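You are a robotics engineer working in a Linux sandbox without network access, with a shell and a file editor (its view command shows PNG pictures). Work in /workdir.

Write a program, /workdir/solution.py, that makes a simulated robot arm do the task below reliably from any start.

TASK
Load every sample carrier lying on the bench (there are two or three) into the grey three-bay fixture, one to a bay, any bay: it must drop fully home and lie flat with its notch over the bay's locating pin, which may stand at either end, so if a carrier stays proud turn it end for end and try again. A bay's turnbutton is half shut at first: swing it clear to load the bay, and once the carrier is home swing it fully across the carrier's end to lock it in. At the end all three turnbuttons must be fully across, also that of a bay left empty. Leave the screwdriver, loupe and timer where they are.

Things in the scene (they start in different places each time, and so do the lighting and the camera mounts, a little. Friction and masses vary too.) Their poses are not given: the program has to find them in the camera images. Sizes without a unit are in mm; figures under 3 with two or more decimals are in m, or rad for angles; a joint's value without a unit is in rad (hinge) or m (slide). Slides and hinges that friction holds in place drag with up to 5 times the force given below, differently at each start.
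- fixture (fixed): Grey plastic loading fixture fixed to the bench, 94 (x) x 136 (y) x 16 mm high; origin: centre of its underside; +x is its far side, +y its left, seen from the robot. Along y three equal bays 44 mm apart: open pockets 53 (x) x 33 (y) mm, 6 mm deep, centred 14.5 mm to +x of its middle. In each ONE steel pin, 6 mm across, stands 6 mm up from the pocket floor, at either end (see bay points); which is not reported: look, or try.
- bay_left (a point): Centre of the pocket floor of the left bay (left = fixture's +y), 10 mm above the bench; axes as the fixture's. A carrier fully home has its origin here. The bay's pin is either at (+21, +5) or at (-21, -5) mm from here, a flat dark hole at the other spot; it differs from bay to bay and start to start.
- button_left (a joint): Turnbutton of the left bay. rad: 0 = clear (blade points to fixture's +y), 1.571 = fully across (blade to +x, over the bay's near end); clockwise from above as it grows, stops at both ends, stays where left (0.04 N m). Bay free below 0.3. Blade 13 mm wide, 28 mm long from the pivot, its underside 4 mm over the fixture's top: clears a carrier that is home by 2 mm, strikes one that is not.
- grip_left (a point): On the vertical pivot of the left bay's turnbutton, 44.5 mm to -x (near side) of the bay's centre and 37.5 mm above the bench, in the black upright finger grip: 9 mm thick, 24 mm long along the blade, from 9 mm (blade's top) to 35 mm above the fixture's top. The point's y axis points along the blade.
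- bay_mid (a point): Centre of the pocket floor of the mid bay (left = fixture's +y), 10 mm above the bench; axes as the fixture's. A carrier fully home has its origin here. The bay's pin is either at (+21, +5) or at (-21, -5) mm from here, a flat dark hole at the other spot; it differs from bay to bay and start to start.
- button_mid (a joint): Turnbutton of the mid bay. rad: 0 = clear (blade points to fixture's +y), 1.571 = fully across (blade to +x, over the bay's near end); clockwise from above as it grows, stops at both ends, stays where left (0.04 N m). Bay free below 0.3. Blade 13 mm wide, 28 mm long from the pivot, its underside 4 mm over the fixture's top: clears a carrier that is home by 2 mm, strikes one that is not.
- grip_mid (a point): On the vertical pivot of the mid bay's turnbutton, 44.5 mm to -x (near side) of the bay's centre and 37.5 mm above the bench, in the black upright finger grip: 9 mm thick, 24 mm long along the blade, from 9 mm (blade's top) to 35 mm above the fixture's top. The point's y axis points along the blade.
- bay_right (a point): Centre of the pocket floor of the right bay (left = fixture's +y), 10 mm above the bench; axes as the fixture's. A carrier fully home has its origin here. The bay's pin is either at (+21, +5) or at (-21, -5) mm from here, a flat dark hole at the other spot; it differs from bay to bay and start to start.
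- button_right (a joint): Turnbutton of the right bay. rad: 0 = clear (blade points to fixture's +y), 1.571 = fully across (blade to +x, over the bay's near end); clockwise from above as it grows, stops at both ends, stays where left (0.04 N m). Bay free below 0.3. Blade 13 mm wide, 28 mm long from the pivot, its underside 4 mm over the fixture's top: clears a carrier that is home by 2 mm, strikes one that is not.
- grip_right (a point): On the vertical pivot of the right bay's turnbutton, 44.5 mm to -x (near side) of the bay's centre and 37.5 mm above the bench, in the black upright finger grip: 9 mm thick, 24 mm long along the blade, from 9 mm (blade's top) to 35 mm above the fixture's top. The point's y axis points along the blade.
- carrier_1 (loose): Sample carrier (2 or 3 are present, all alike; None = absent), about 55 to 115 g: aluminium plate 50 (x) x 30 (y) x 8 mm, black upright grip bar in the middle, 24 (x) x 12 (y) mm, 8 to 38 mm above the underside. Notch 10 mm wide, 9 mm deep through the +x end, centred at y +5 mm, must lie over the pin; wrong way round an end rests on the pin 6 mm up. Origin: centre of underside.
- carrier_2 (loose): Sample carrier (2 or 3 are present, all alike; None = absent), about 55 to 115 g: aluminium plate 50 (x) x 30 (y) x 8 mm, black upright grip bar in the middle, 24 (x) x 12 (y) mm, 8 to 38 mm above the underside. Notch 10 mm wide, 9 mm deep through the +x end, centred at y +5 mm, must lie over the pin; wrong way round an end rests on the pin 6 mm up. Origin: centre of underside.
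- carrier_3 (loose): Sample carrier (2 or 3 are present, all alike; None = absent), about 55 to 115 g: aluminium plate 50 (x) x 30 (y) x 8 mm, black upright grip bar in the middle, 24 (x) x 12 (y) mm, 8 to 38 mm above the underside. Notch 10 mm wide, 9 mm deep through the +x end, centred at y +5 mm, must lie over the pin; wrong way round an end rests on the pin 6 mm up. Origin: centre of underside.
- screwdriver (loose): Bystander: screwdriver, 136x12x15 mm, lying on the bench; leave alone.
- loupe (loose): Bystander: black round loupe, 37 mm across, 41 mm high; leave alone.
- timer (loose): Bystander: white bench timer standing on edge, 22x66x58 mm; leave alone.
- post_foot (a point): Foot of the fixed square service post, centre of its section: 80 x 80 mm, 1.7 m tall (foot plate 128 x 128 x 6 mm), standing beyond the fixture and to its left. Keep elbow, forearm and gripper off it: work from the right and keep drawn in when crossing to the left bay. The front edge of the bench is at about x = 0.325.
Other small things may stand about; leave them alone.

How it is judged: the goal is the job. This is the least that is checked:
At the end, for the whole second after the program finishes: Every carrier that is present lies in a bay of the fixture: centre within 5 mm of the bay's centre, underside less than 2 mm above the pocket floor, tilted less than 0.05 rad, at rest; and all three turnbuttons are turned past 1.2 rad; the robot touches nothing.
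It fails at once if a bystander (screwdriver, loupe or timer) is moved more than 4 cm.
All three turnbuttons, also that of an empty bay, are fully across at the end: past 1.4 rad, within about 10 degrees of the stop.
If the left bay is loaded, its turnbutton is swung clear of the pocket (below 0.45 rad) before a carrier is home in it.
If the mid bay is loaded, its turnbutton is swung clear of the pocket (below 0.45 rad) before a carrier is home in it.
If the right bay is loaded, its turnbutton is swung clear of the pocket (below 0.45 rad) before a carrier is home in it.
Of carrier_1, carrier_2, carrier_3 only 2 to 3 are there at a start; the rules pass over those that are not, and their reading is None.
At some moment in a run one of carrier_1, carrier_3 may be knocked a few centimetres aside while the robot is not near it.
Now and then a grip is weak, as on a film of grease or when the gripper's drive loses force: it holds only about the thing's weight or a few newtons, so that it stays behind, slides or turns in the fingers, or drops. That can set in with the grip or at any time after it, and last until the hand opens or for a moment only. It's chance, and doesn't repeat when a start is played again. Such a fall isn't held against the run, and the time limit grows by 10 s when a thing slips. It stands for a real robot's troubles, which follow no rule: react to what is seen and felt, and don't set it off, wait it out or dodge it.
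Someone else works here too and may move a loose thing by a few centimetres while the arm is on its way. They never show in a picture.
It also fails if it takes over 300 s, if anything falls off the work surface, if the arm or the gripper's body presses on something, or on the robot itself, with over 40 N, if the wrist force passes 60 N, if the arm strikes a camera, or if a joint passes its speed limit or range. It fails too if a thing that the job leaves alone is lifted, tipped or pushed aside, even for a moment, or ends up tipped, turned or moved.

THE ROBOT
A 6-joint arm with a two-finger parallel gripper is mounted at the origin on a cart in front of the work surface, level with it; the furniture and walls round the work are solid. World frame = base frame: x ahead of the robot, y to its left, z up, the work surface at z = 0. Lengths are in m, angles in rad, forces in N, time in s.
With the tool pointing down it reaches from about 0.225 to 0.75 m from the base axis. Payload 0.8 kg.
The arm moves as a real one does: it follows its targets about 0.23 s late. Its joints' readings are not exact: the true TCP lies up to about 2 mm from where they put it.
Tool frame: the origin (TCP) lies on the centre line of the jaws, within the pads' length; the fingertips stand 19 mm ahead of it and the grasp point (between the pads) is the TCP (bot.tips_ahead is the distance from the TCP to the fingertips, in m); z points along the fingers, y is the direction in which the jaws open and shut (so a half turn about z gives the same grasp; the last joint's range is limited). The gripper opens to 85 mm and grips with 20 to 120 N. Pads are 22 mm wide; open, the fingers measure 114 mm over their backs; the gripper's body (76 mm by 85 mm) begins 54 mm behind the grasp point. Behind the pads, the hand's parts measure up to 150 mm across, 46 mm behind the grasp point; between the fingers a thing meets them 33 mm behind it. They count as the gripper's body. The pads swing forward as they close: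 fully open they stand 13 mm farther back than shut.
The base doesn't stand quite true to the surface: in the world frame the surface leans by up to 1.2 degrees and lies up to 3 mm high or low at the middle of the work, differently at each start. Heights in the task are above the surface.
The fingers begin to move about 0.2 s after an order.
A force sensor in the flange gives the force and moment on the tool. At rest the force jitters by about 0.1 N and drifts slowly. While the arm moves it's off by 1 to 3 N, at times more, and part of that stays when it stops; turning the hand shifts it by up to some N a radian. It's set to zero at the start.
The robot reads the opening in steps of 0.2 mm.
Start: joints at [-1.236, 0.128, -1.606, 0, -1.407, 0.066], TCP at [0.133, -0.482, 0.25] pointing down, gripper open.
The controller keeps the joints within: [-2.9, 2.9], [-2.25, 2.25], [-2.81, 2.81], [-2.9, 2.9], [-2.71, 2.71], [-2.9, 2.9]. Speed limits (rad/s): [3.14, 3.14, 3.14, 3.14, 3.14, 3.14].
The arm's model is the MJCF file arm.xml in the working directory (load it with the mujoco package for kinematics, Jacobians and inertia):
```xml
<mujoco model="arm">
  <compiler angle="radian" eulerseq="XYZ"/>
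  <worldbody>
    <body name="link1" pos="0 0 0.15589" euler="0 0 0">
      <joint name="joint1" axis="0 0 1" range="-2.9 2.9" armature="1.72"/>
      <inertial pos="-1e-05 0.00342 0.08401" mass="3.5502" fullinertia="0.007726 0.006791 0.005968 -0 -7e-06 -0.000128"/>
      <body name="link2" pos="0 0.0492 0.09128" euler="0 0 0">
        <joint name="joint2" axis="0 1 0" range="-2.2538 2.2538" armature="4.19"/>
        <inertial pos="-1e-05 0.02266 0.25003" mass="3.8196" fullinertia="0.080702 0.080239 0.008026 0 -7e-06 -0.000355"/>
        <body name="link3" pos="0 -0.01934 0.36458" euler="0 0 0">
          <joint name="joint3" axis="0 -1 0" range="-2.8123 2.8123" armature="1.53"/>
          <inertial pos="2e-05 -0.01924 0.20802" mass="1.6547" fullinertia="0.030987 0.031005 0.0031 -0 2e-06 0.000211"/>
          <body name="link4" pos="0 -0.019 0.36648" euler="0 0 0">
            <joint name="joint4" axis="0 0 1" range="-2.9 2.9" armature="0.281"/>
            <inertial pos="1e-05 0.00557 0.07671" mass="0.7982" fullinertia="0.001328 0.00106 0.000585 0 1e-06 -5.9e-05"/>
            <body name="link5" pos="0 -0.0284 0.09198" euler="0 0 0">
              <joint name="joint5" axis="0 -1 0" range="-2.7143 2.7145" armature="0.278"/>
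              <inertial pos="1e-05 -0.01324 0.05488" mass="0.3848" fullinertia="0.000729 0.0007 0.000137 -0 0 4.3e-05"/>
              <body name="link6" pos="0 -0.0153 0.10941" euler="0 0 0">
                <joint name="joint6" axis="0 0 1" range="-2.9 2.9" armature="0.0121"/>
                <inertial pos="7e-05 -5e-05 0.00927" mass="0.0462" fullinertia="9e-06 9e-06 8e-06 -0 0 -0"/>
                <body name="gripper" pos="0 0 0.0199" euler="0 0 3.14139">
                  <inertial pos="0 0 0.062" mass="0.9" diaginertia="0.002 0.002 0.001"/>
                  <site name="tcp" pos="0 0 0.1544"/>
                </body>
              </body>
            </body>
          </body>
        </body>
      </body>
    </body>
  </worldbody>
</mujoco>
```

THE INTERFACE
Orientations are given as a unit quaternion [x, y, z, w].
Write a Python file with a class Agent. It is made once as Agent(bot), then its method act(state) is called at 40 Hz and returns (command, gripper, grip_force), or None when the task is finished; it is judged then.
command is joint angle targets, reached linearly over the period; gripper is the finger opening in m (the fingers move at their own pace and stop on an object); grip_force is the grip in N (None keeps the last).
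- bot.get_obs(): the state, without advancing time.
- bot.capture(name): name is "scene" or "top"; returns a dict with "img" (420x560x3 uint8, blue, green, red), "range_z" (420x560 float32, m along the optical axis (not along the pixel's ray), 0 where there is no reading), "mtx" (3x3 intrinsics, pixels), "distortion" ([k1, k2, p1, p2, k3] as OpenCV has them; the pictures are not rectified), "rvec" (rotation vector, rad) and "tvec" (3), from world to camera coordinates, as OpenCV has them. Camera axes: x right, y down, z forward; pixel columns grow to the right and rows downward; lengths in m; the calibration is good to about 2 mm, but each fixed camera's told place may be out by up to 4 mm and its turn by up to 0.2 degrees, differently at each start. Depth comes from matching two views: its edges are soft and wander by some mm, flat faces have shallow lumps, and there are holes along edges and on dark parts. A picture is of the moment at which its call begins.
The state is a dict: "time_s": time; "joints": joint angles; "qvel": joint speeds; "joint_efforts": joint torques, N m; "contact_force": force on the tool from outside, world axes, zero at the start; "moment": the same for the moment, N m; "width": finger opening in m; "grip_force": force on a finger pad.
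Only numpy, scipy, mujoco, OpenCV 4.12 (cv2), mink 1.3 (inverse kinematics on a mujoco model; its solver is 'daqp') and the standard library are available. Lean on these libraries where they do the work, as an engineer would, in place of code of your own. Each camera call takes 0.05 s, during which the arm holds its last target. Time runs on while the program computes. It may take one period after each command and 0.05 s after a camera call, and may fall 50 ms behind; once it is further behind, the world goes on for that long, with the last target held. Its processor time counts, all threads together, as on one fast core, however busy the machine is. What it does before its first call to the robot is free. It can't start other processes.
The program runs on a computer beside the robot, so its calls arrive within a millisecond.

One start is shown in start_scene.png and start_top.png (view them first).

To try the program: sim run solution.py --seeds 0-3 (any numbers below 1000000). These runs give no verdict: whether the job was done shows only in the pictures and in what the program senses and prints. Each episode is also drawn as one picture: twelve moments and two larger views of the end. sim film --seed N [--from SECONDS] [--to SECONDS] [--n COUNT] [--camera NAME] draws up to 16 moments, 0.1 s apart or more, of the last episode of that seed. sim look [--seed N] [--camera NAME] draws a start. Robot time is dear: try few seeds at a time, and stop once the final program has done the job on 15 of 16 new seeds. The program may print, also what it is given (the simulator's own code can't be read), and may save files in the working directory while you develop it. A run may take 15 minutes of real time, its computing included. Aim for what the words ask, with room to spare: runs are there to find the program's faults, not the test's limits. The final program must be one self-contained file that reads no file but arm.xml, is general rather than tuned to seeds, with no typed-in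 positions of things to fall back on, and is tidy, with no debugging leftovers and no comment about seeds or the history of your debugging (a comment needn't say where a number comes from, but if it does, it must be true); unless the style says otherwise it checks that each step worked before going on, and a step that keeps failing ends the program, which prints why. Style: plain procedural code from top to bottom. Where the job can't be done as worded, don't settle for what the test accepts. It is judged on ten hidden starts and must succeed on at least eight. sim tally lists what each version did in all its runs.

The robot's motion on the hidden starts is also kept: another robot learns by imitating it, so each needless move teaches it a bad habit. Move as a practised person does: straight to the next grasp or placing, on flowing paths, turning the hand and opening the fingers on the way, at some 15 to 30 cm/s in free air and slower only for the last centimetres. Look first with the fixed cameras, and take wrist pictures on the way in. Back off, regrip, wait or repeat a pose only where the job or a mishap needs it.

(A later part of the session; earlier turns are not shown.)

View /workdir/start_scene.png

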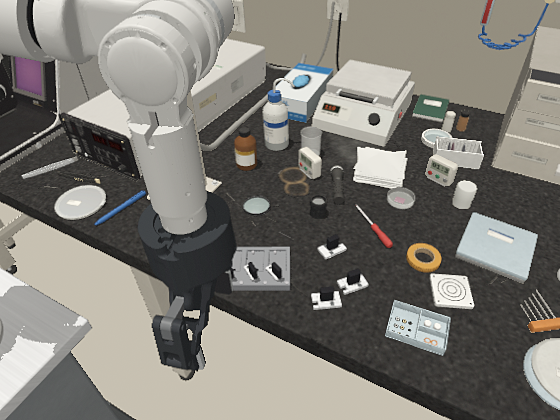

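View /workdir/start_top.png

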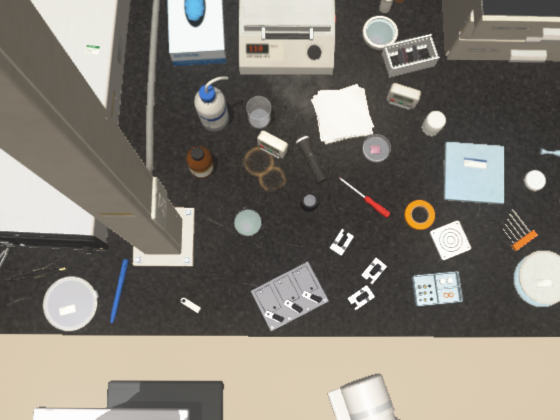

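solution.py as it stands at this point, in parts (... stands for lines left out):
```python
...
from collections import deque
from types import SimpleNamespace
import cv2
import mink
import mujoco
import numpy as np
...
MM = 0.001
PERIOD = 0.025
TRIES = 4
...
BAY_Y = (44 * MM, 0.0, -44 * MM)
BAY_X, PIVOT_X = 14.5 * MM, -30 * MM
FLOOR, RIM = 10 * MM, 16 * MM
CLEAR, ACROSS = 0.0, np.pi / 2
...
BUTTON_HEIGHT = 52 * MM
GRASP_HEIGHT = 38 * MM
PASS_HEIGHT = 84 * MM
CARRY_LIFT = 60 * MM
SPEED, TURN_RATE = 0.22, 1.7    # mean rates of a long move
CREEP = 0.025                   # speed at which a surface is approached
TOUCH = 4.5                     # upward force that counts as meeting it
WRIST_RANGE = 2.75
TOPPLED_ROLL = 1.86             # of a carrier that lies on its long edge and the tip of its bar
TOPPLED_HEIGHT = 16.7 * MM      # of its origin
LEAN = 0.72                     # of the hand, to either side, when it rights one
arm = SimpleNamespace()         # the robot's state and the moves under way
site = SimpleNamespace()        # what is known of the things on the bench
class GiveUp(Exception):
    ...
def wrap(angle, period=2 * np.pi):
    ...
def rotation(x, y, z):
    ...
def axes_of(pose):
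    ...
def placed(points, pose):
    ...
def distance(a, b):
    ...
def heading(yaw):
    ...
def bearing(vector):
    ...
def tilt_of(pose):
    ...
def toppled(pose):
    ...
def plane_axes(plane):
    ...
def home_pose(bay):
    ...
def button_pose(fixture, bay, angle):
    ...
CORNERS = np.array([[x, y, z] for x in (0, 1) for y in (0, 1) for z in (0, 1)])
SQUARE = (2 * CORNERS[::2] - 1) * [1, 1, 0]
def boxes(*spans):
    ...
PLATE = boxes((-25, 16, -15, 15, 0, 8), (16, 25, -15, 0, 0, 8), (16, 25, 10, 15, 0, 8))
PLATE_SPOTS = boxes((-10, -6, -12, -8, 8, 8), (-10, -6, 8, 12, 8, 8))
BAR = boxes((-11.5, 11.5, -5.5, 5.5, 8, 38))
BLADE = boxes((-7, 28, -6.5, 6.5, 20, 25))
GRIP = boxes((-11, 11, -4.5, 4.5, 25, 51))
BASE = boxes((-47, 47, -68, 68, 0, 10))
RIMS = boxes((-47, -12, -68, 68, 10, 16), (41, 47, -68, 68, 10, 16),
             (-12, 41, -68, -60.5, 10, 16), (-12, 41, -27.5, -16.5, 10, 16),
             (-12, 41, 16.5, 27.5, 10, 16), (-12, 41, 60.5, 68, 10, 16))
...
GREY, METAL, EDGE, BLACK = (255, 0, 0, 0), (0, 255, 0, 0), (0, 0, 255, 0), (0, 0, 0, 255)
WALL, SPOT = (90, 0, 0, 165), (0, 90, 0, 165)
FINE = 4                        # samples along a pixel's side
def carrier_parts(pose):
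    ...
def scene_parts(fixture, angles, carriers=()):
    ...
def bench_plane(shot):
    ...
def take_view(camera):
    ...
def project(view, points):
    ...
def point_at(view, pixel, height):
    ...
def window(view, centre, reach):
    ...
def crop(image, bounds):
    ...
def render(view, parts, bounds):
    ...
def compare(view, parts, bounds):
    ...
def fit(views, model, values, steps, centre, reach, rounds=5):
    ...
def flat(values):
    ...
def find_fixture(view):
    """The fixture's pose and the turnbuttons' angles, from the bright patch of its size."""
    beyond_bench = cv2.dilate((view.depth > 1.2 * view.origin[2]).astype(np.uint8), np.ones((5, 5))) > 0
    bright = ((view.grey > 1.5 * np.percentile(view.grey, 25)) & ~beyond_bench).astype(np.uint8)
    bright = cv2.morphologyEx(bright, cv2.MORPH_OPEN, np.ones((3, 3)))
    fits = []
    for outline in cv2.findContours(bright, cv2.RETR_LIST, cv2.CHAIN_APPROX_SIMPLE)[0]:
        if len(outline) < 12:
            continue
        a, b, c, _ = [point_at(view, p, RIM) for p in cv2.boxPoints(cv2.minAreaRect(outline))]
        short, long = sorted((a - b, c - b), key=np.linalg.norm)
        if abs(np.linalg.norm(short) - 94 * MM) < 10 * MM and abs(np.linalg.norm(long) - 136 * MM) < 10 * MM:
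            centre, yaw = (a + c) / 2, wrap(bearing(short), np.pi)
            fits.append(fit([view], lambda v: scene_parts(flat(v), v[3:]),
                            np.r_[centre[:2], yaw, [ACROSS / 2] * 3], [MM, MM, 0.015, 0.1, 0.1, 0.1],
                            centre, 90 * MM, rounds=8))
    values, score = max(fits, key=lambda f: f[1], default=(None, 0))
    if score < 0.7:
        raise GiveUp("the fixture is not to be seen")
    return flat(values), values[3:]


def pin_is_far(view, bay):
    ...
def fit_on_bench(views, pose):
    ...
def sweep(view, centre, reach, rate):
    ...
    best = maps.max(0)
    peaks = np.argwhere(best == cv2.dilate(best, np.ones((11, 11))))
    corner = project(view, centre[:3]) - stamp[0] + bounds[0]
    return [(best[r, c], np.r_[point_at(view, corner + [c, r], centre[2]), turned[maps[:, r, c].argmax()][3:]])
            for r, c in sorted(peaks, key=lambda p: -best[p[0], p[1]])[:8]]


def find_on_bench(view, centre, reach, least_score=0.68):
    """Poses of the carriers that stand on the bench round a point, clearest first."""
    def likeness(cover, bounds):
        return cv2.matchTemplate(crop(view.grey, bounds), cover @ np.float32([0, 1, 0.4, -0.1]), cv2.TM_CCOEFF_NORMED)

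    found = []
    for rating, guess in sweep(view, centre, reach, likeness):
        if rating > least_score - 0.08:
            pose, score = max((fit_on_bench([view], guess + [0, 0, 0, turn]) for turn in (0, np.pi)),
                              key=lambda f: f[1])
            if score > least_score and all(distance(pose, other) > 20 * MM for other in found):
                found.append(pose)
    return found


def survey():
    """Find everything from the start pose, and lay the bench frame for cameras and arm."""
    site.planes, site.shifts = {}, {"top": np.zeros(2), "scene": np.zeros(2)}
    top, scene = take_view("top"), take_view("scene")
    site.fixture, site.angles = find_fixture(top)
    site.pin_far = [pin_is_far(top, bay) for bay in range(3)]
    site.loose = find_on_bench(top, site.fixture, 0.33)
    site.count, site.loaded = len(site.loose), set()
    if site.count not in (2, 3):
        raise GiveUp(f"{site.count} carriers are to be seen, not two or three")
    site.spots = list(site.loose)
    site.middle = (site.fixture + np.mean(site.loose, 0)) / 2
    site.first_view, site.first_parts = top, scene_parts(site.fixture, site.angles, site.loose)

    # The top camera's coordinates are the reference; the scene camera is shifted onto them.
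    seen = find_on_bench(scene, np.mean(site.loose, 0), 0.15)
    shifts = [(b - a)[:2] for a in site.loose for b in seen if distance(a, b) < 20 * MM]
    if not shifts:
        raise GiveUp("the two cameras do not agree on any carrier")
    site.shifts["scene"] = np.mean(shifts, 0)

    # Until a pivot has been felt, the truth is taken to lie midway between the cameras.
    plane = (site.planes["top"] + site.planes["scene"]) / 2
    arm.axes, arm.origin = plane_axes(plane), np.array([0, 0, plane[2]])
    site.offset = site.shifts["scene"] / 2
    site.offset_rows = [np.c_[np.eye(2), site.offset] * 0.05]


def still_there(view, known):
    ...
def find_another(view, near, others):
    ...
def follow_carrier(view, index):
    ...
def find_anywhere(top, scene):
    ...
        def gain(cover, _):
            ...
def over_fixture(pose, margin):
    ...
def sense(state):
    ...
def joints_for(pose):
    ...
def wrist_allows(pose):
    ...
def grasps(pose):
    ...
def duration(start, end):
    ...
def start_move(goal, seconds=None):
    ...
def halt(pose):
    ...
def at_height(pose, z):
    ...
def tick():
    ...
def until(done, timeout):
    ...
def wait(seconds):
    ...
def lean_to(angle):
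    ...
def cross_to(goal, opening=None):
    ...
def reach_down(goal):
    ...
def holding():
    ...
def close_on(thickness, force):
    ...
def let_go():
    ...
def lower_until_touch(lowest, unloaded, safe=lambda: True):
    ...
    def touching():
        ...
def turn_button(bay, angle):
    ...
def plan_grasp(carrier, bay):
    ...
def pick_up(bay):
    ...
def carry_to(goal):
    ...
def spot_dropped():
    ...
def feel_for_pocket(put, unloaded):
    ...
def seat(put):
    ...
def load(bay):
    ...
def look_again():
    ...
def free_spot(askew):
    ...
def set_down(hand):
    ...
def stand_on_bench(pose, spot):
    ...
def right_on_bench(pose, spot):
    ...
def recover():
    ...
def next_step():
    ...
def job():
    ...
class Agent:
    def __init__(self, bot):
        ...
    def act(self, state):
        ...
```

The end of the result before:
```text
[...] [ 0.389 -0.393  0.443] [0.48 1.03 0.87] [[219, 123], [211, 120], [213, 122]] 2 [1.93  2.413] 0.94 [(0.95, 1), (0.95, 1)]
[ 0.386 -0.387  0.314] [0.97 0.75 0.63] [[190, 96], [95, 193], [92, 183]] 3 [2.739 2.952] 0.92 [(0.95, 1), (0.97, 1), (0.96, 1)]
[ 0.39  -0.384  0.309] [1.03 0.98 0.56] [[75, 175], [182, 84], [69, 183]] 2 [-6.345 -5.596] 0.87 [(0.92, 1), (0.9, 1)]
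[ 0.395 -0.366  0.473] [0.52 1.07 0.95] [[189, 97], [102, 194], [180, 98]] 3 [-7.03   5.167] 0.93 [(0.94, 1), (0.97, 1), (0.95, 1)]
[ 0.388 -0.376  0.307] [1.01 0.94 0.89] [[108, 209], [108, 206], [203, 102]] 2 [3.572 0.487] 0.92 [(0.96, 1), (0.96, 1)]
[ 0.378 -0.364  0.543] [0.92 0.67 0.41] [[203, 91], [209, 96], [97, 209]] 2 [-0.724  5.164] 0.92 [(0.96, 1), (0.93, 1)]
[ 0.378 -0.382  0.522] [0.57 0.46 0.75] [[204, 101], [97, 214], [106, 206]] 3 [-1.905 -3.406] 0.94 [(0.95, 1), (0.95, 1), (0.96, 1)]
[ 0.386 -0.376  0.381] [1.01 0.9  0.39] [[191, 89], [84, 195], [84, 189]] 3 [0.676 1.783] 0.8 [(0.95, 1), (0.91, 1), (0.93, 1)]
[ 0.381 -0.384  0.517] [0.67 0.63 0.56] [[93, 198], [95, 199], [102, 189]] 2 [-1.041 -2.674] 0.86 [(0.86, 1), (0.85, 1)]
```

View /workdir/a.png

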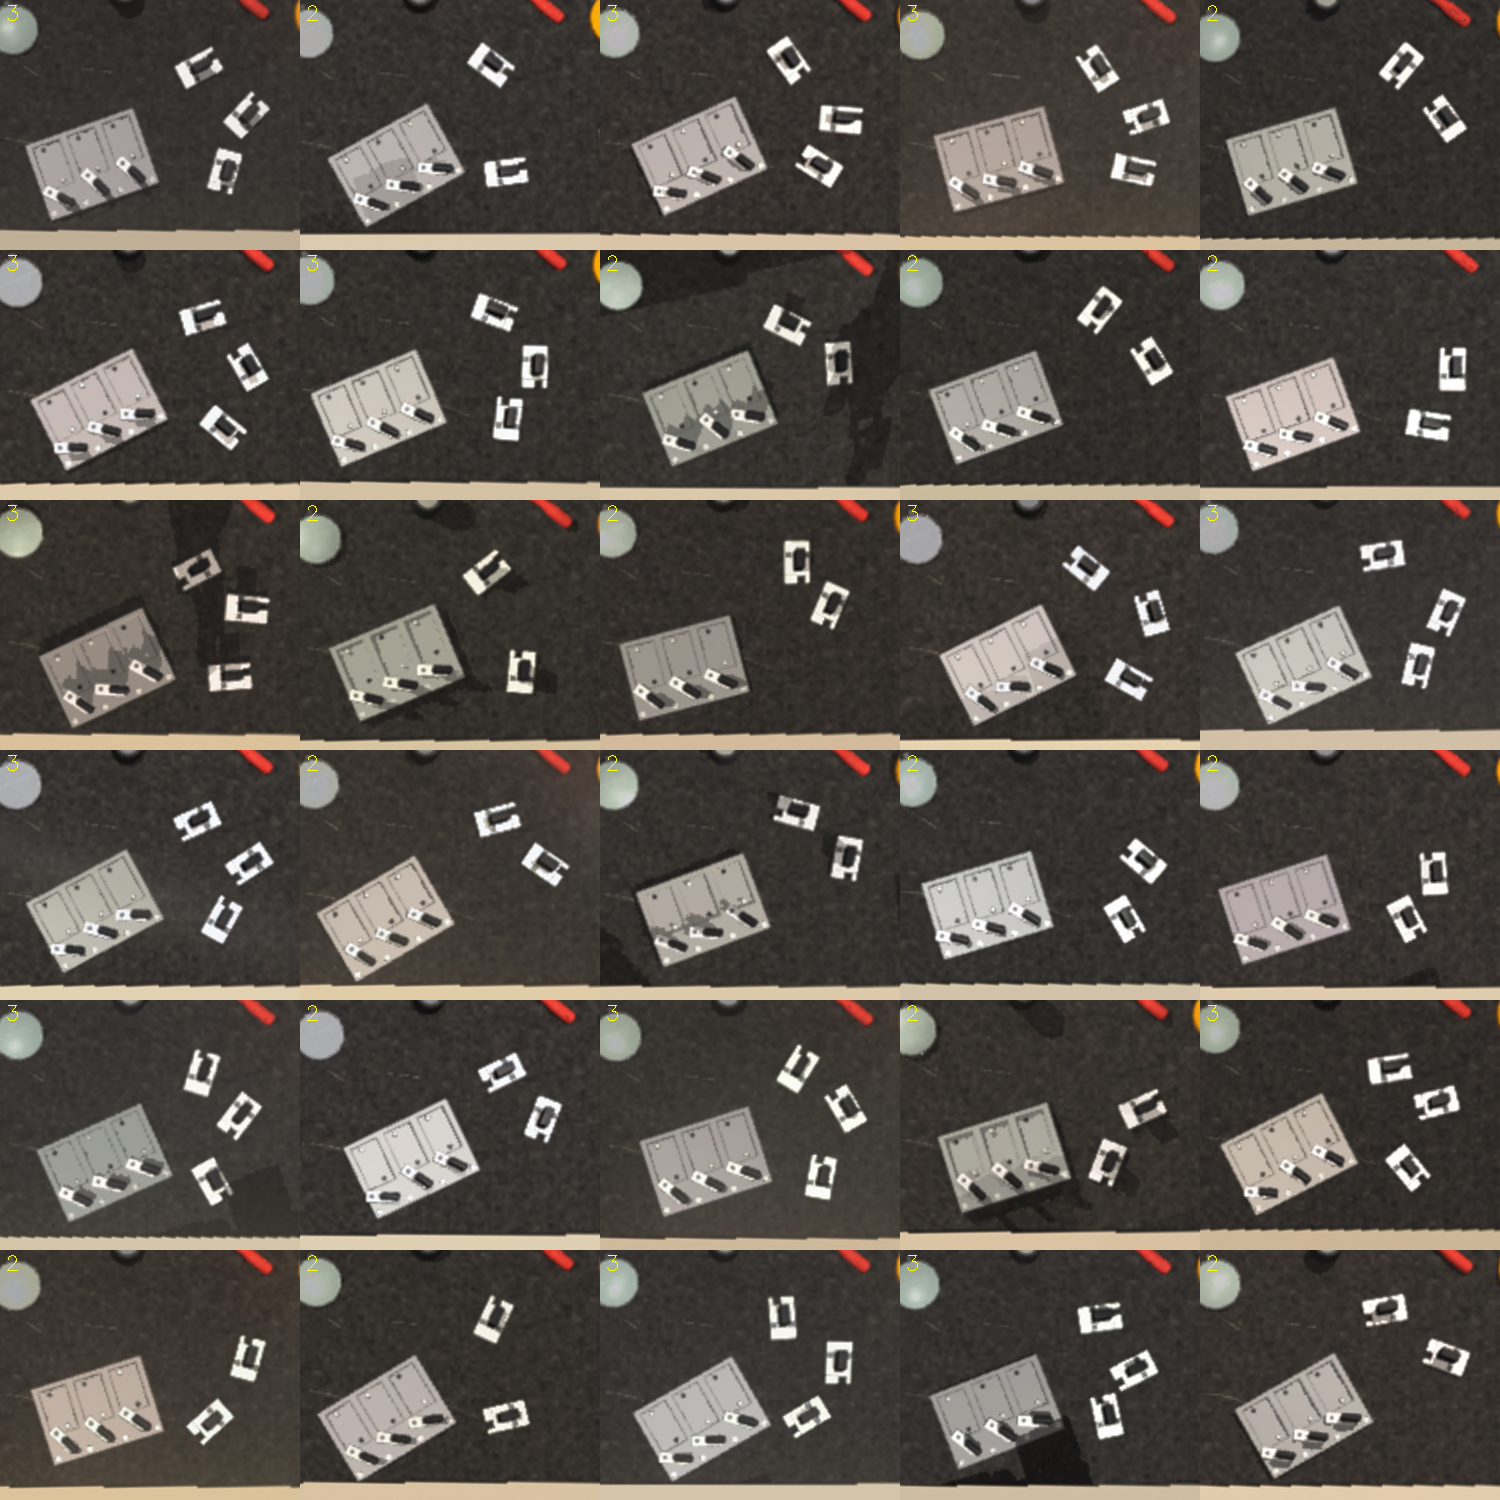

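```bash
cd /workdir; sed -i 's/if score < 0.7:/if score < 0.55:/; s/least_score=0.68/least_score=0.64/; s/if distance(a, b) < 20 \* MM\]/if distance(a, b) < 25 * MM]/' solution.py
cat > audit.py <<'E'
_job=job
def job():
    yield from _job()
    yield from cross_to(np.r_[0.32*heading(bearing(site.fixture)),.12,arm.goal[3]]);yield from wait(.5)
    t,s=take_view('top'),take_view('scene');P=find_anywhere(t,s)
    print('    audit angles',fit([t,s],lambda v:scene_parts(site.fixture,v,P),[1.4]*3,[.1]*3,site.fixture,.09,10)[0].round(2))
E
cat solution.py devtail.py audit.py > dev.py; sim run dev.py --seeds 101,109,110,128 | grep -v "turn_button ([12].*True"; cat solution.py | sed -n '/^# -* motion/,$p'
```

```text
seed 101: ran (43.08 s, 1.33 s of it while the program computed)
  peaks (forces smoothed over 0.04 s; joint_speed as a share of its limit): {'wrist_N': 13.18, 'joint_speed': 0.63}; upsets: ['carrier_1 knocked at 39.9 s']
  printed:
      4.1 turn_button (0, 0.0) -> True off [ 0.51 -0.51] ang [0.   0.78 1.05]
      15.7 seat  -> home d [ 0.5 -0.6  0.1  0.6] F [ 4.8 -0.2 13.4]
      20.9 seat  -> home d [ 0.5 -0.5 -0.   0.5] F [ 5.3 -0.7 11.3]
      25.7 seat  -> home d [ 0.5 -0.5  0.1  0.1] F [ 4.8 -1.  10. ]
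      38.3 turn_button (0, 1.5707963267948966) -> True off [ 0.73 -0.89] ang [1.57 1.57 1.57]
    done: 3 carriers home, all turnbuttons across
        seen [ 15.  -44.2   9.5] [-3.14  0.02  0.01]
        seen [13.8 43.5  8.7] [-3.13 -0.01  0.03]
        seen [13.2 -0.6  9.3] [ 0.01 -0.   -0.02]
        audit angles [1.55 1.53 1.57]
    tag 3926_3786
seed 109: ran (34.61 s, 0.93 s of it while the program computed)
  peaks (forces smoothed over 0.04 s; joint_speed as a share of its limit): {'wrist_N': 14.79, 'joint_speed': 0.61}
  printed:
      4.3 turn_button (0, 1.5707963267948966) -> True off [3.26 6.1 ] ang [1.57 0.52 0.75]
      15.6 seat  -> home d [ 0.4 -0.5  0.4  0.6] F [ 1.  -1.6 13.2]
      21.6 seat  -> home d [ 0.5 -0.6  0.3  0.5] F [ 1.  -2.6  9.9]
    done: 2 carriers home, all turnbuttons across
        seen [ 15.1 -45.1   8.5] [ 0.02 -0.   -0.01]
        seen [14.7 -0.9  8.2] [ 0.02  0.01 -0.  ]
        audit angles [1.51 1.52 1.47]
    tag 3829_3712
seed 110: ran (33.22 s, 0.97 s of it while the program computed)
  peaks (forces smoothed over 0.04 s; joint_speed as a share of its limit): {'wrist_N': 16.93, 'joint_speed': 0.65}
  printed:
      4.3 turn_button (0, 1.5707963267948966) -> True off [7.72 0.27] ang [1.57 0.54 0.45]
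      15.3 seat  -> home d [ 0.6 -0.5 -0.   0.1] F [-10.    0.2  10.7]
      20.2 seat  -> home d [ 0.4 -0.5  0.1  0.2] F [-10.2   0.9  10.2]
    done: 2 carriers home, all turnbuttons across
        seen [14.5 -1.3 10. ] [-3.11 -0.02  0.03]
        seen [ 15.6 -45.7  10.8] [ 0.03 -0.02 -0.08]
        audit angles [1.49 1.46 1.47]
    tag 3848_3755
seed 128: ran (44.2 s, 1.38 s of it while the program computed)
  peaks (forces smoothed over 0.04 s; joint_speed as a share of its limit): {'wrist_N': 10.58, 'joint_speed': 0.69}
  printed:
      4.4 turn_button (0, 0.0) -> True off [2.15 0.8 ] ang [0.   0.91 0.37]
      15.3 seat  -> home d [ 0.6 -0.5 -0.2  0.1] F [ 1.3 -3.2 10.5]
      20.7 seat  -> home d [ 0.6 -0.5 -0.2  0.1] F [ 1.6 -2.9  9.2]
      26.9 seat  -> home d [ 0.6 -0.5 -0.1  0.1] F [-5.4 -2.5  8.9]
      39.4 turn_button (0, 1.5707963267948966) -> True off [1.92 0.43] ang [1.57 1.57 1.57]
    done: 3 carriers home, all turnbuttons across
        seen [15.3 -1.2  8.8] [-3.13  0.02 -0.03]
        seen [ 15.  -45.4   8.5] [-3.13  0.02 -0.02]
        seen [15.  43.2  8.8] [0.01 0.   0.03]
        audit angles [1.5  1.52 1.53]
    tag 3863_3761
seed 101 drawn, picture: /workdir/pics/film_70_101.png
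seed 109 drawn, picture: /workdir/pics/film_70_109.png
seed 110 drawn, picture: /workdir/pics/film_70_110.png
seed 128 drawn, picture: /workdir/pics/film_70_128.png
4 run
# ---------------------------------------------------------------- motion

def sense(state):
    """Take in a reading: the hand's pose and the force on it, in the bench frame."""
    arm.state = state
    arm.actual.update(state["joints"])
    tcp = arm.actual.get_transform_frame_to_world("tcp", "site")
    x = tcp.rotation().as_matrix()[:, 0] @ arm.axes
    position = (tcp.translation() - arm.origin) @ arm.axes
    by_joints = bearing(position) - state["joints"][5]
    arm.pose = np.r_[position, by_joints + wrap(bearing(x) - by_joints)]
    arm.force = state["contact_force"] @ arm.axes
    arm.width = state["width"]
    arm.recent.append(arm.force[2])


def joints_for(pose):
    """Joint angles that put the TCP at the pose, square to the bench but for the hand's lean."""
    axes = arm.axes @ axes_of(pose) @ rotation(0, arm.lean, 0) @ np.diag([1.0, -1.0, -1.0])
    arm.task.set_target(mink.SE3.from_rotation_and_translation(
        mink.SO3.from_matrix(axes), arm.axes @ pose[:3] + arm.origin))
    for _ in range(2):
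        arm.planned.integrate_inplace(mink.solve_ik(arm.planned, [arm.task], 1.0, "daqp", 1e-8, limits=[]), 1.0)
    return arm.planned.q


def wrist_allows(pose):
    """Whether the last joint, which turns by the bearing less the yaw, can reach the pose."""
    return abs(bearing(pose) - pose[3]) < WRIST_RANGE


def grasps(pose):
    """The hand poses, half a turn apart, that the wrist allows for gripping a thing at the pose."""
    options = [np.r_[pose[:2] + site.offset, pose[2], wrap(pose[3]) + k * np.pi] for k in range(-3, 4)]
    return [option for option in options if wrist_allows(option)]


def duration(start, end):
    return 0.25 + max(np.linalg.norm(end[:3] - start[:3]) / SPEED, abs(end[3] - start[3]) / TURN_RATE)


def start_move(goal, seconds=None):
    """Begin a smooth move. Moves add up, so one begun before the last has ended blends with it."""
    goal = np.array(goal, float)
    seconds = seconds or duration(arm.goal, goal)
    arm.moves.append(SimpleNamespace(step=goal - arm.goal, seconds=seconds, left=seconds))
    arm.goal = goal
    return seconds


def halt(pose):
    arm.moves, arm.goal = [], np.array(pose, float)


def at_height(pose, z):
    return np.r_[pose[:2], z, pose[3]]


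def tick():
    """Run one control period."""
    for move in arm.moves:
        move.left -= PERIOD
    arm.moves = [move for move in arm.moves if move.left > 0]
    arm.target = arm.goal - sum(m.step * np.sin(np.pi / 2 * m.left / m.seconds) ** 2 for m in arm.moves)
    sense((yield joints_for(arm.target), arm.opening, arm.grip))


def until(done, timeout):
    """Run until done() holds or the time is up; returns which."""
    for _ in range(round(timeout / PERIOD)):
        if done():
            return True
        yield from tick()
    return bool(done())


def wait(seconds):
    yield from until(lambda: False, seconds)


def lean_to(angle):
    """Tip the hand about the line along which the jaws shut."""
    start, periods = arm.lean, round((0.3 + abs(angle - arm.lean) / 0.9) / PERIOD)
    for share in np.sin(np.linspace(0, np.pi / 2, periods)) ** 2:
        arm.lean = start + share * (angle - start)
        yield from tick()


def cross_to(goal, opening=None):
    """Rise to the goal's height and cross to it in one arc; returns as the hand draws near."""
    if goal[2] > arm.goal[2] + 5 * MM:
        start_move(at_height(arm.goal, goal[2]))
        yield from tick()
        yield from until(lambda: arm.target[2] > goal[2] - 14 * MM, 2)
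    arm.opening = opening or arm.opening
    yield from wait(start_move(goal) - 0.05)


def reach_down(goal):
    """Lower the open fingers round a thing. False, and back up again, if they strike something."""
    above, unloaded = arm.goal.copy(), np.median(arm.recent)
    start_move(goal, 0.3 + abs(above[2] - goal[2]) / 0.14)
    yield from until(lambda: arm.force[2] - unloaded > 8 or arm.pose[2] < goal[2] + 4 * MM, 2.5)
    if arm.pose[2] < goal[2] + 4 * MM and arm.force[2] - unloaded <= 8:
        return True
    halt(at_height(arm.goal, arm.pose[2] + 3 * MM))
    yield from wait(start_move(above))
    return False


def holding():
    return -3 * MM < arm.width - arm.thickness < 1.5 * MM


def close_on(thickness, force):
    """Shut the fingers, anew if the grip feels weak; True if they stop on a thing of the thickness."""
    arm.grip, arm.thickness = force, thickness
    for last_try in (False, True):
        arm.opening = 0.0
        firm = yield from until(lambda: holding() and arm.state["grip_force"] > force / 2, 0.7)
        yield from tick()
        if firm or last_try or not holding():
            return holding()
        yield from let_go()
        yield from wait(0.2)


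def let_go():
    arm.opening = max(arm.width + 11 * MM, 22 * MM)
    yield from wait(0.15)


def lower_until_touch(lowest, unloaded, safe=lambda: True):
    """Creep down, while safe() holds, onto whatever is below and rest on it lightly. True if it is met."""
    def touching():
        return arm.force[2] - unloaded > TOUCH

    while safe() and not touching() and arm.goal[2] > lowest:
        arm.goal[2] -= CREEP * PERIOD
        yield from tick()
    yield from until(lambda: touching() or not safe(), 0.3)
    if not safe():
        halt(at_height(arm.goal, arm.pose[2] + 3 * MM))
        return False
    if not touching():
        return False
    halt(at_height(arm.goal, arm.pose[2] - 2 * MM))
    yield from wait(0.1)
    return True


# ---------------------------------------------------------------- the steps of the job

def turn_button(bay, angle):
    """Swing a turnbutton to the angle; True if it got there.

    The hand gives way to the pivot as it turns. The pivot lies in the jaws' middle plane all
    the while, which tells how far the arm's coordinates are from the cameras'.
    """
    button = button_pose(site.fixture, bay, site.angles[bay])
    swing = np.array([0, 0, 0, site.angles[bay] - angle])
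    grasp = min((g for g in grasps(button) if wrist_allows(g + swing)), key=lambda g: abs(g[3] - arm.goal[3]))
    yield from cross_to(at_height(grasp, PASS_HEIGHT), 28 * MM if len(site.offset_rows) == 1 else 22 * MM)
    if not ((yield from reach_down(at_height(grasp, BUTTON_HEIGHT))) and (yield from close_on(9 * MM, 25))):
        yield from let_go()
        return False

    free_torque, rows = arm.state["moment"][2], []
    seconds = start_move(arm.goal + swing, 0.3 + abs(swing[3]) / 1.4)
    for _ in range(round((seconds + 0.6) / PERIOD)):
        yield from tick()
        arm.goal[:2] += 0.15 * (arm.pose[:2] - arm.goal[:2])
        if abs(arm.state["moment"][2] - free_torque) > 0.7 or not holding():
            print(f"turnbutton {bay} does not follow the hand")
            halt(arm.pose)
            yield from wait(start_move(np.r_[arm.goal[:3], grasp[3]]) + 0.2)
            break
        normal = heading(arm.pose[3] + np.pi / 2)
        rows.append(np.r_[normal, normal @ (arm.pose[:2] - button[:2])])
        if abs(arm.pose[3] - arm.goal[3]) < 0.04:
            break
    site.angles[bay] -= arm.goal[3] - grasp[3]
    turned = abs(site.angles[bay] - angle) < 0.08 and abs(arm.pose[3] - arm.goal[3]) < 0.05 and holding()
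    if turned and len(rows) > 8:
        site.offset_rows.append(np.array(rows[4:]))
        known = np.vstack(site.offset_rows)
        site.offset = np.linalg.lstsq(known[:, :2], known[:, 2], rcond=None)[0]
    if not turned:
        site.loaded.discard(bay)
    yield from let_go()
    return turned


def plan_grasp(carrier, bay):
    """The quickest way to take a carrier to a bay, as (seconds, hand pose there, hand pose at the bay)."""
    plans = [(duration(arm.goal, at_height(take, arm.goal[2])) + duration(take, put), take, put)
             for take in grasps(carrier) for put in grasps(home_pose(bay))
             if abs(wrap((take[3] - carrier[3]) - (put[3] - home_pose(bay)[3]))) < 0.1]
    return min(plans, key=lambda plan: plan[0])


def pick_up(bay):
    """Grip the handiest loose carrier. Returns the hand pose that puts it home in the bay, or None."""
    view = take_view("scene")
    for index in range(len(site.loose)):
        follow_carrier(view, index)
    index = min(range(len(site.loose)), key=lambda i: plan_grasp(site.loose[i], bay)[0])
    for _ in range(TRIES):
        carrier = site.loose[index]
        _, take, put = plan_grasp(carrier, bay)
        yield from cross_to(at_height(take, PASS_HEIGHT), 24 * MM)
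        if not follow_carrier(take_view("scene"), index):
            return None
        if distance(site.loose[index], carrier) > 3 * MM or abs(wrap(site.loose[index][3] - carrier[3])) > 0.1:
            continue
        carrier = site.loose[index]
        if (yield from reach_down(np.r_[carrier[:2] + site.offset, GRASP_HEIGHT, take[3]])):
            if (yield from close_on(12 * MM, 40)):
                site.loose.pop(index)
                along = heading(take[3]) @ (arm.pose[:2] - site.offset - carrier[:2])
                return np.r_[put[:2] + along * heading(put[3]), arm.pose[2] + FLOOR, put[3]]
            yield from let_go()
    return None


def carry_to(goal):
    """Carry the held carrier to the goal, curving in along the row of bays. False if it falls."""
    start_move(at_height(arm.goal, goal[2]))
    yield from tick()
    yield from until(lambda: arm.target[2] > goal[2] - 16 * MM or not holding(), 2)
    if holding():
        seconds, across = duration(arm.goal, goal), np.r_[heading(site.fixture[3]), 0, 0]
        sidestep = arm.goal + across * (across @ (goal - arm.goal))
        start_move(sidestep, max(seconds / 2, duration(arm.goal, sidestep)))
        start_move(goal, seconds)
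        if (yield from until(lambda: not holding(), seconds - 0.1)):
            halt(at_height(arm.target, goal[2]))
    return holding()


def spot_dropped():
    """Look from where the hand is for a dropped carrier; note it if it stands on the bench."""
    arm.opening, fell_at = 24 * MM, at_height(arm.pose, 0)
    yield from wait(0.4)
    pose = find_another(take_view("scene"), fell_at, site.loose)
    if pose is None or over_fixture(pose, 30 * MM):
        return False
    site.loose.append(pose)
    return True


def feel_for_pocket(put, unloaded):
    """Slide a proud carrier round a small spiral until it drops or meets the pocket's walls."""
    top, unpushed = arm.pose[2], arm.force[:2]
    for share in np.linspace(0, 1, 100):
        arm.goal[:2] = put[:2] + 5 * MM * np.sqrt(share) * heading(put[3] + 4 * np.pi * share)
        yield from tick()
        if arm.pose[2] < top - 1.2 * MM:
            arm.goal[:2] = arm.pose[:2]
            yield from wait(0.15)
            yield from lower_until_touch(put[2] - 3 * MM, unloaded, holding)
            return True
        if np.linalg.norm(arm.force[:2] - unpushed) > 12:
            arm.goal[:2] = arm.pose[:2]
            return True
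    return False


def seat(put):
    """Lower the held carrier into its bay. Returns "home", "proud" or "unsure", as it feels."""
    unloaded = np.median(arm.recent)
    seconds = start_move(put + [0, 0, 10 * MM, 0], 0.65)
    yield from until(lambda: arm.force[2] - unloaded > TOUCH or not holding(), seconds - 0.1)
    if not (yield from lower_until_touch(put[2] - 3 * MM, unloaded, holding)):
        return "unsure"
    if 2 * MM < arm.pose[2] - put[2] < 8 * MM and not (yield from feel_for_pocket(put, unloaded)):
        return "proud" if holding() else "unsure"
    firm = arm.force[2] - unloaded > 3 and holding()
    return "home" if firm and abs(arm.pose[2] - put[2]) < 2 * MM else "unsure"


def load(bay):
    """Fetch a carrier and seat it in the bay. False if a mishap leaves its whereabouts in doubt."""
    put = yield from pick_up(bay)
    if put is None:
        print("no carrier could be gripped")
        return False
    lift = np.array([0, 0, CARRY_LIFT - FLOOR, 0])
    if not (yield from carry_to(put + lift)):
        print("the carrier slipped from the fingers")
        return (yield from spot_dropped())
    result = yield from seat(put)
    if result == "proud":
        print("the carrier stays proud: turning it end for end")
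        centre = home_pose(bay)[:2] + site.offset
        yaw = put[3] + np.pi if wrist_allows(put + [0, 0, 0, np.pi]) else put[3] - np.pi
        put = np.r_[2 * centre - put[:2], put[2], yaw]
        result = (yield from seat(put)) if (yield from carry_to(put + lift)) else "unsure"
        if result == "home":
            site.pin_far[bay] = not site.pin_far[bay]
    yield from let_go()
    if result == "home":
        site.loaded.add(bay)
    else:
        print("the carrier was not felt to go home")
    return result == "home"


def look_again():
    """After a mishap, draw back from both cameras' sight and sort the carriers anew.

    Returns those that are neither home nor flat on the bench.
    """
    if arm.opening == 0:
        yield from let_go()
    lookout = 0.32 * heading(bearing(site.fixture))
    yaw = bearing(lookout) + np.clip(arm.goal[3] - bearing(lookout), -WRIST_RANGE, WRIST_RANGE)
    yield from cross_to(np.r_[lookout, 0.12, yaw])
    yield from until(lambda: distance(arm.pose, lookout) < 10 * MM, 1)
    top, scene = take_view("top"), take_view("scene")
    felt_home, site.loaded, site.loose, askew = site.loaded, set(), [], []
    poses = find_anywhere(top, scene)
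    angles, _ = fit([top, scene], lambda v: scene_parts(site.fixture, v, poses), site.angles,
                    [0.1] * 3, site.fixture, 90 * MM)
    site.angles = np.where(np.abs(angles - site.angles) > 0.15, np.clip(angles, CLEAR, ACROSS), site.angles)
    for pose in poses:
        bay = min(range(3), key=lambda b: distance(pose, home_pose(b)))
        slack, tilt = 2 if bay in felt_home else 1, tilt_of(pose)
        if (distance(pose, home_pose(bay)) < 3 * MM * slack and pose[2] < FLOOR + 2 * MM * slack
                and tilt < 0.08 * slack):
            site.loaded.add(bay)
        elif pose[2] < 3 * MM and tilt < 0.12:
            site.loose.append(fit_on_bench([top, scene], pose)[0])
        else:
            askew.append(pose)
    return sorted(askew, key=tilt_of, reverse=True)


def free_spot(askew):
    """Of the places where the carriers first stood, the one with most room round it."""
    others = site.loose + askew[1:] + [button_pose(site.fixture, 2, CLEAR)]
    return max(site.spots, key=lambda spot: min(distance(spot, other) for other in others))


def set_down(hand):
    """Carry the held carrier to a hand pose over the bench and rest it there; True if still held."""
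    if not (yield from carry_to(hand + [0, 0, CARRY_LIFT + 5 * MM, 0])):
        return False
    yield from wait(start_move(hand + [0, 0, 10 * MM, 0], 0.8))
    yield from lower_until_touch(hand[2] - 8 * MM, np.median(arm.recent), holding)
    return holding()


def stand_on_bench(pose, spot):
    """Take a carrier that stands askew by its bar and stand it flat on the spot."""
    bar = np.r_[placed([0, 0, 30 * MM], pose), pose[3]]
    take = min(grasps(bar), key=lambda g: abs(g[3] - arm.goal[3]))
    yield from cross_to(at_height(take, PASS_HEIGHT + 10 * MM), 26 * MM)
    if (yield from reach_down(take + [0, 0, 10 * MM, 0])) and (yield from close_on(12 * MM, 30)):
        yield from set_down(np.r_[spot[:2] + site.offset, 40 * MM, take[3]])


def right_on_bench(pose, spot):
    """Lay a toppled carrier on the spot by its bar, then take the plate's ends and roll it upright."""
    pointing = axes_of(pose)[:, 2]
    bar = np.r_[placed([0, 0, 27 * MM], pose), bearing(pointing)]
    take = min(grasps(bar), key=lambda g: abs(g[3] - arm.goal[3]))
    side = np.sign(np.cos(take[3] - bar[3]))
    tips = arm.bot.tips_ahead
    yield from cross_to(at_height(take, PASS_HEIGHT + 10 * MM), 34 * MM)
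    if not (yield from reach_down(take + [0, 0, tips + 2 * MM, 0])):
        return
    if (yield from lower_until_touch(take[2] + tips - 10 * MM, np.median(arm.recent))):
        yield from wait(start_move(at_height(arm.goal, arm.pose[2] + 2 * MM)))
    if not (yield from close_on(23.5 * MM, 30)):
        return

    # With the jaws on a line from the arm's base, leaning keeps the wrist clear of its singularity.
    across = np.r_[spot[:2], tips + 4 * MM, bearing(spot) + np.pi / 2]
    if not (yield from set_down(min(grasps(across), key=lambda g: abs(g[3] - take[3])))):
        return
    arm.opening = 62 * MM
    yield from wait(0.4)
    plate = np.r_[arm.goal[:2] - side * 15 * MM * heading(arm.goal[3]), tips + 9 * MM, arm.goal[3]]
    start_move(plate)
    yield from lean_to(side * LEAN)
    if (yield from close_on(50 * MM, 30)):
        yield from wait(start_move(plate + [0, 0, 10 * MM, 0]) / 2)
        yield from lean_to(-side * LEAN)
        yield from wait(start_move(plate) + 0.1)
    arm.opening = 66 * MM
    yield from wait(0.5)
    yield from wait(start_move(at_height(plate, PASS_HEIGHT)))
    yield from lean_to(0.0)


def recover():
    """Get every carrier either home or flat on the bench, and know where it is."""
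    askew = yield from look_again()
    for _ in range(TRIES):
        if askew:
            print("a carrier lies askew: putting it back on the bench")
            put_back = right_on_bench if toppled(askew[0]) else stand_on_bench
            yield from put_back(askew[0], free_spot(askew))
            askew = yield from look_again()
    if askew:
        raise GiveUp("a carrier lies askew and cannot be put back on the bench")


def next_step():
    """What is to be done next, as (name, step), or None when the job is done."""
    empty = [bay for bay in range(3) if bay not in site.loaded]
    to_load = empty[len(empty) - len(site.loose):]
    for bay in empty:
        if bay in to_load and site.angles[bay] > 0.15:
            return f"clearing turnbutton {bay}", turn_button(bay, CLEAR)
        if bay not in to_load and to_load and site.angles[bay] < ACROSS - 0.1:
            return f"locking turnbutton {bay}", turn_button(bay, ACROSS)
    if to_load:
        return f"loading bay {to_load[0]}", load(to_load[0])
    for bay in (2, 1, 0):
        if site.angles[bay] < ACROSS - 0.1:
            return f"locking turnbutton {bay}", turn_button(bay, ACROSS)
    return None


def job():
    survey()
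    sense(arm.bot.get_obs())
    arm.planned.update(arm.state["joints"])
    halt(arm.pose)
    arm.opening, arm.grip, arm.lean = arm.width, 25, 0.0

    begun = []
    while (step := next_step()) is not None:
        name, action = step
        if begun.count(name) > TRIES:
            raise GiveUp(f"{name} keeps failing")
        begun.append(name)
        if not (yield from action):
            yield from recover()

    yield from wait(start_move(at_height(arm.goal, PASS_HEIGHT + 20 * MM)) + 0.2)
    print(f"done: {len(site.loaded)} carriers home, all turnbuttons across")


class Agent:
    def __init__(self, bot):
        model = mujoco.MjModel.from_xml_path("arm.xml")
        arm.bot, arm.recent = bot, deque(maxlen=12)
        arm.planned, arm.actual = mink.Configuration(model), mink.Configuration(model)
        arm.task = mink.FrameTask("tcp", "site", position_cost=1.0, orientation_cost=1.0)
        self.steps, self.started = job(), False

    def act(self, state):
        try:
            command = self.steps.send(state if self.started else None)
        except StopIteration:
            return None
        except GiveUp as reason:
            print(f"giving up: {reason}")
            return None
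        self.started = True
        return command
```

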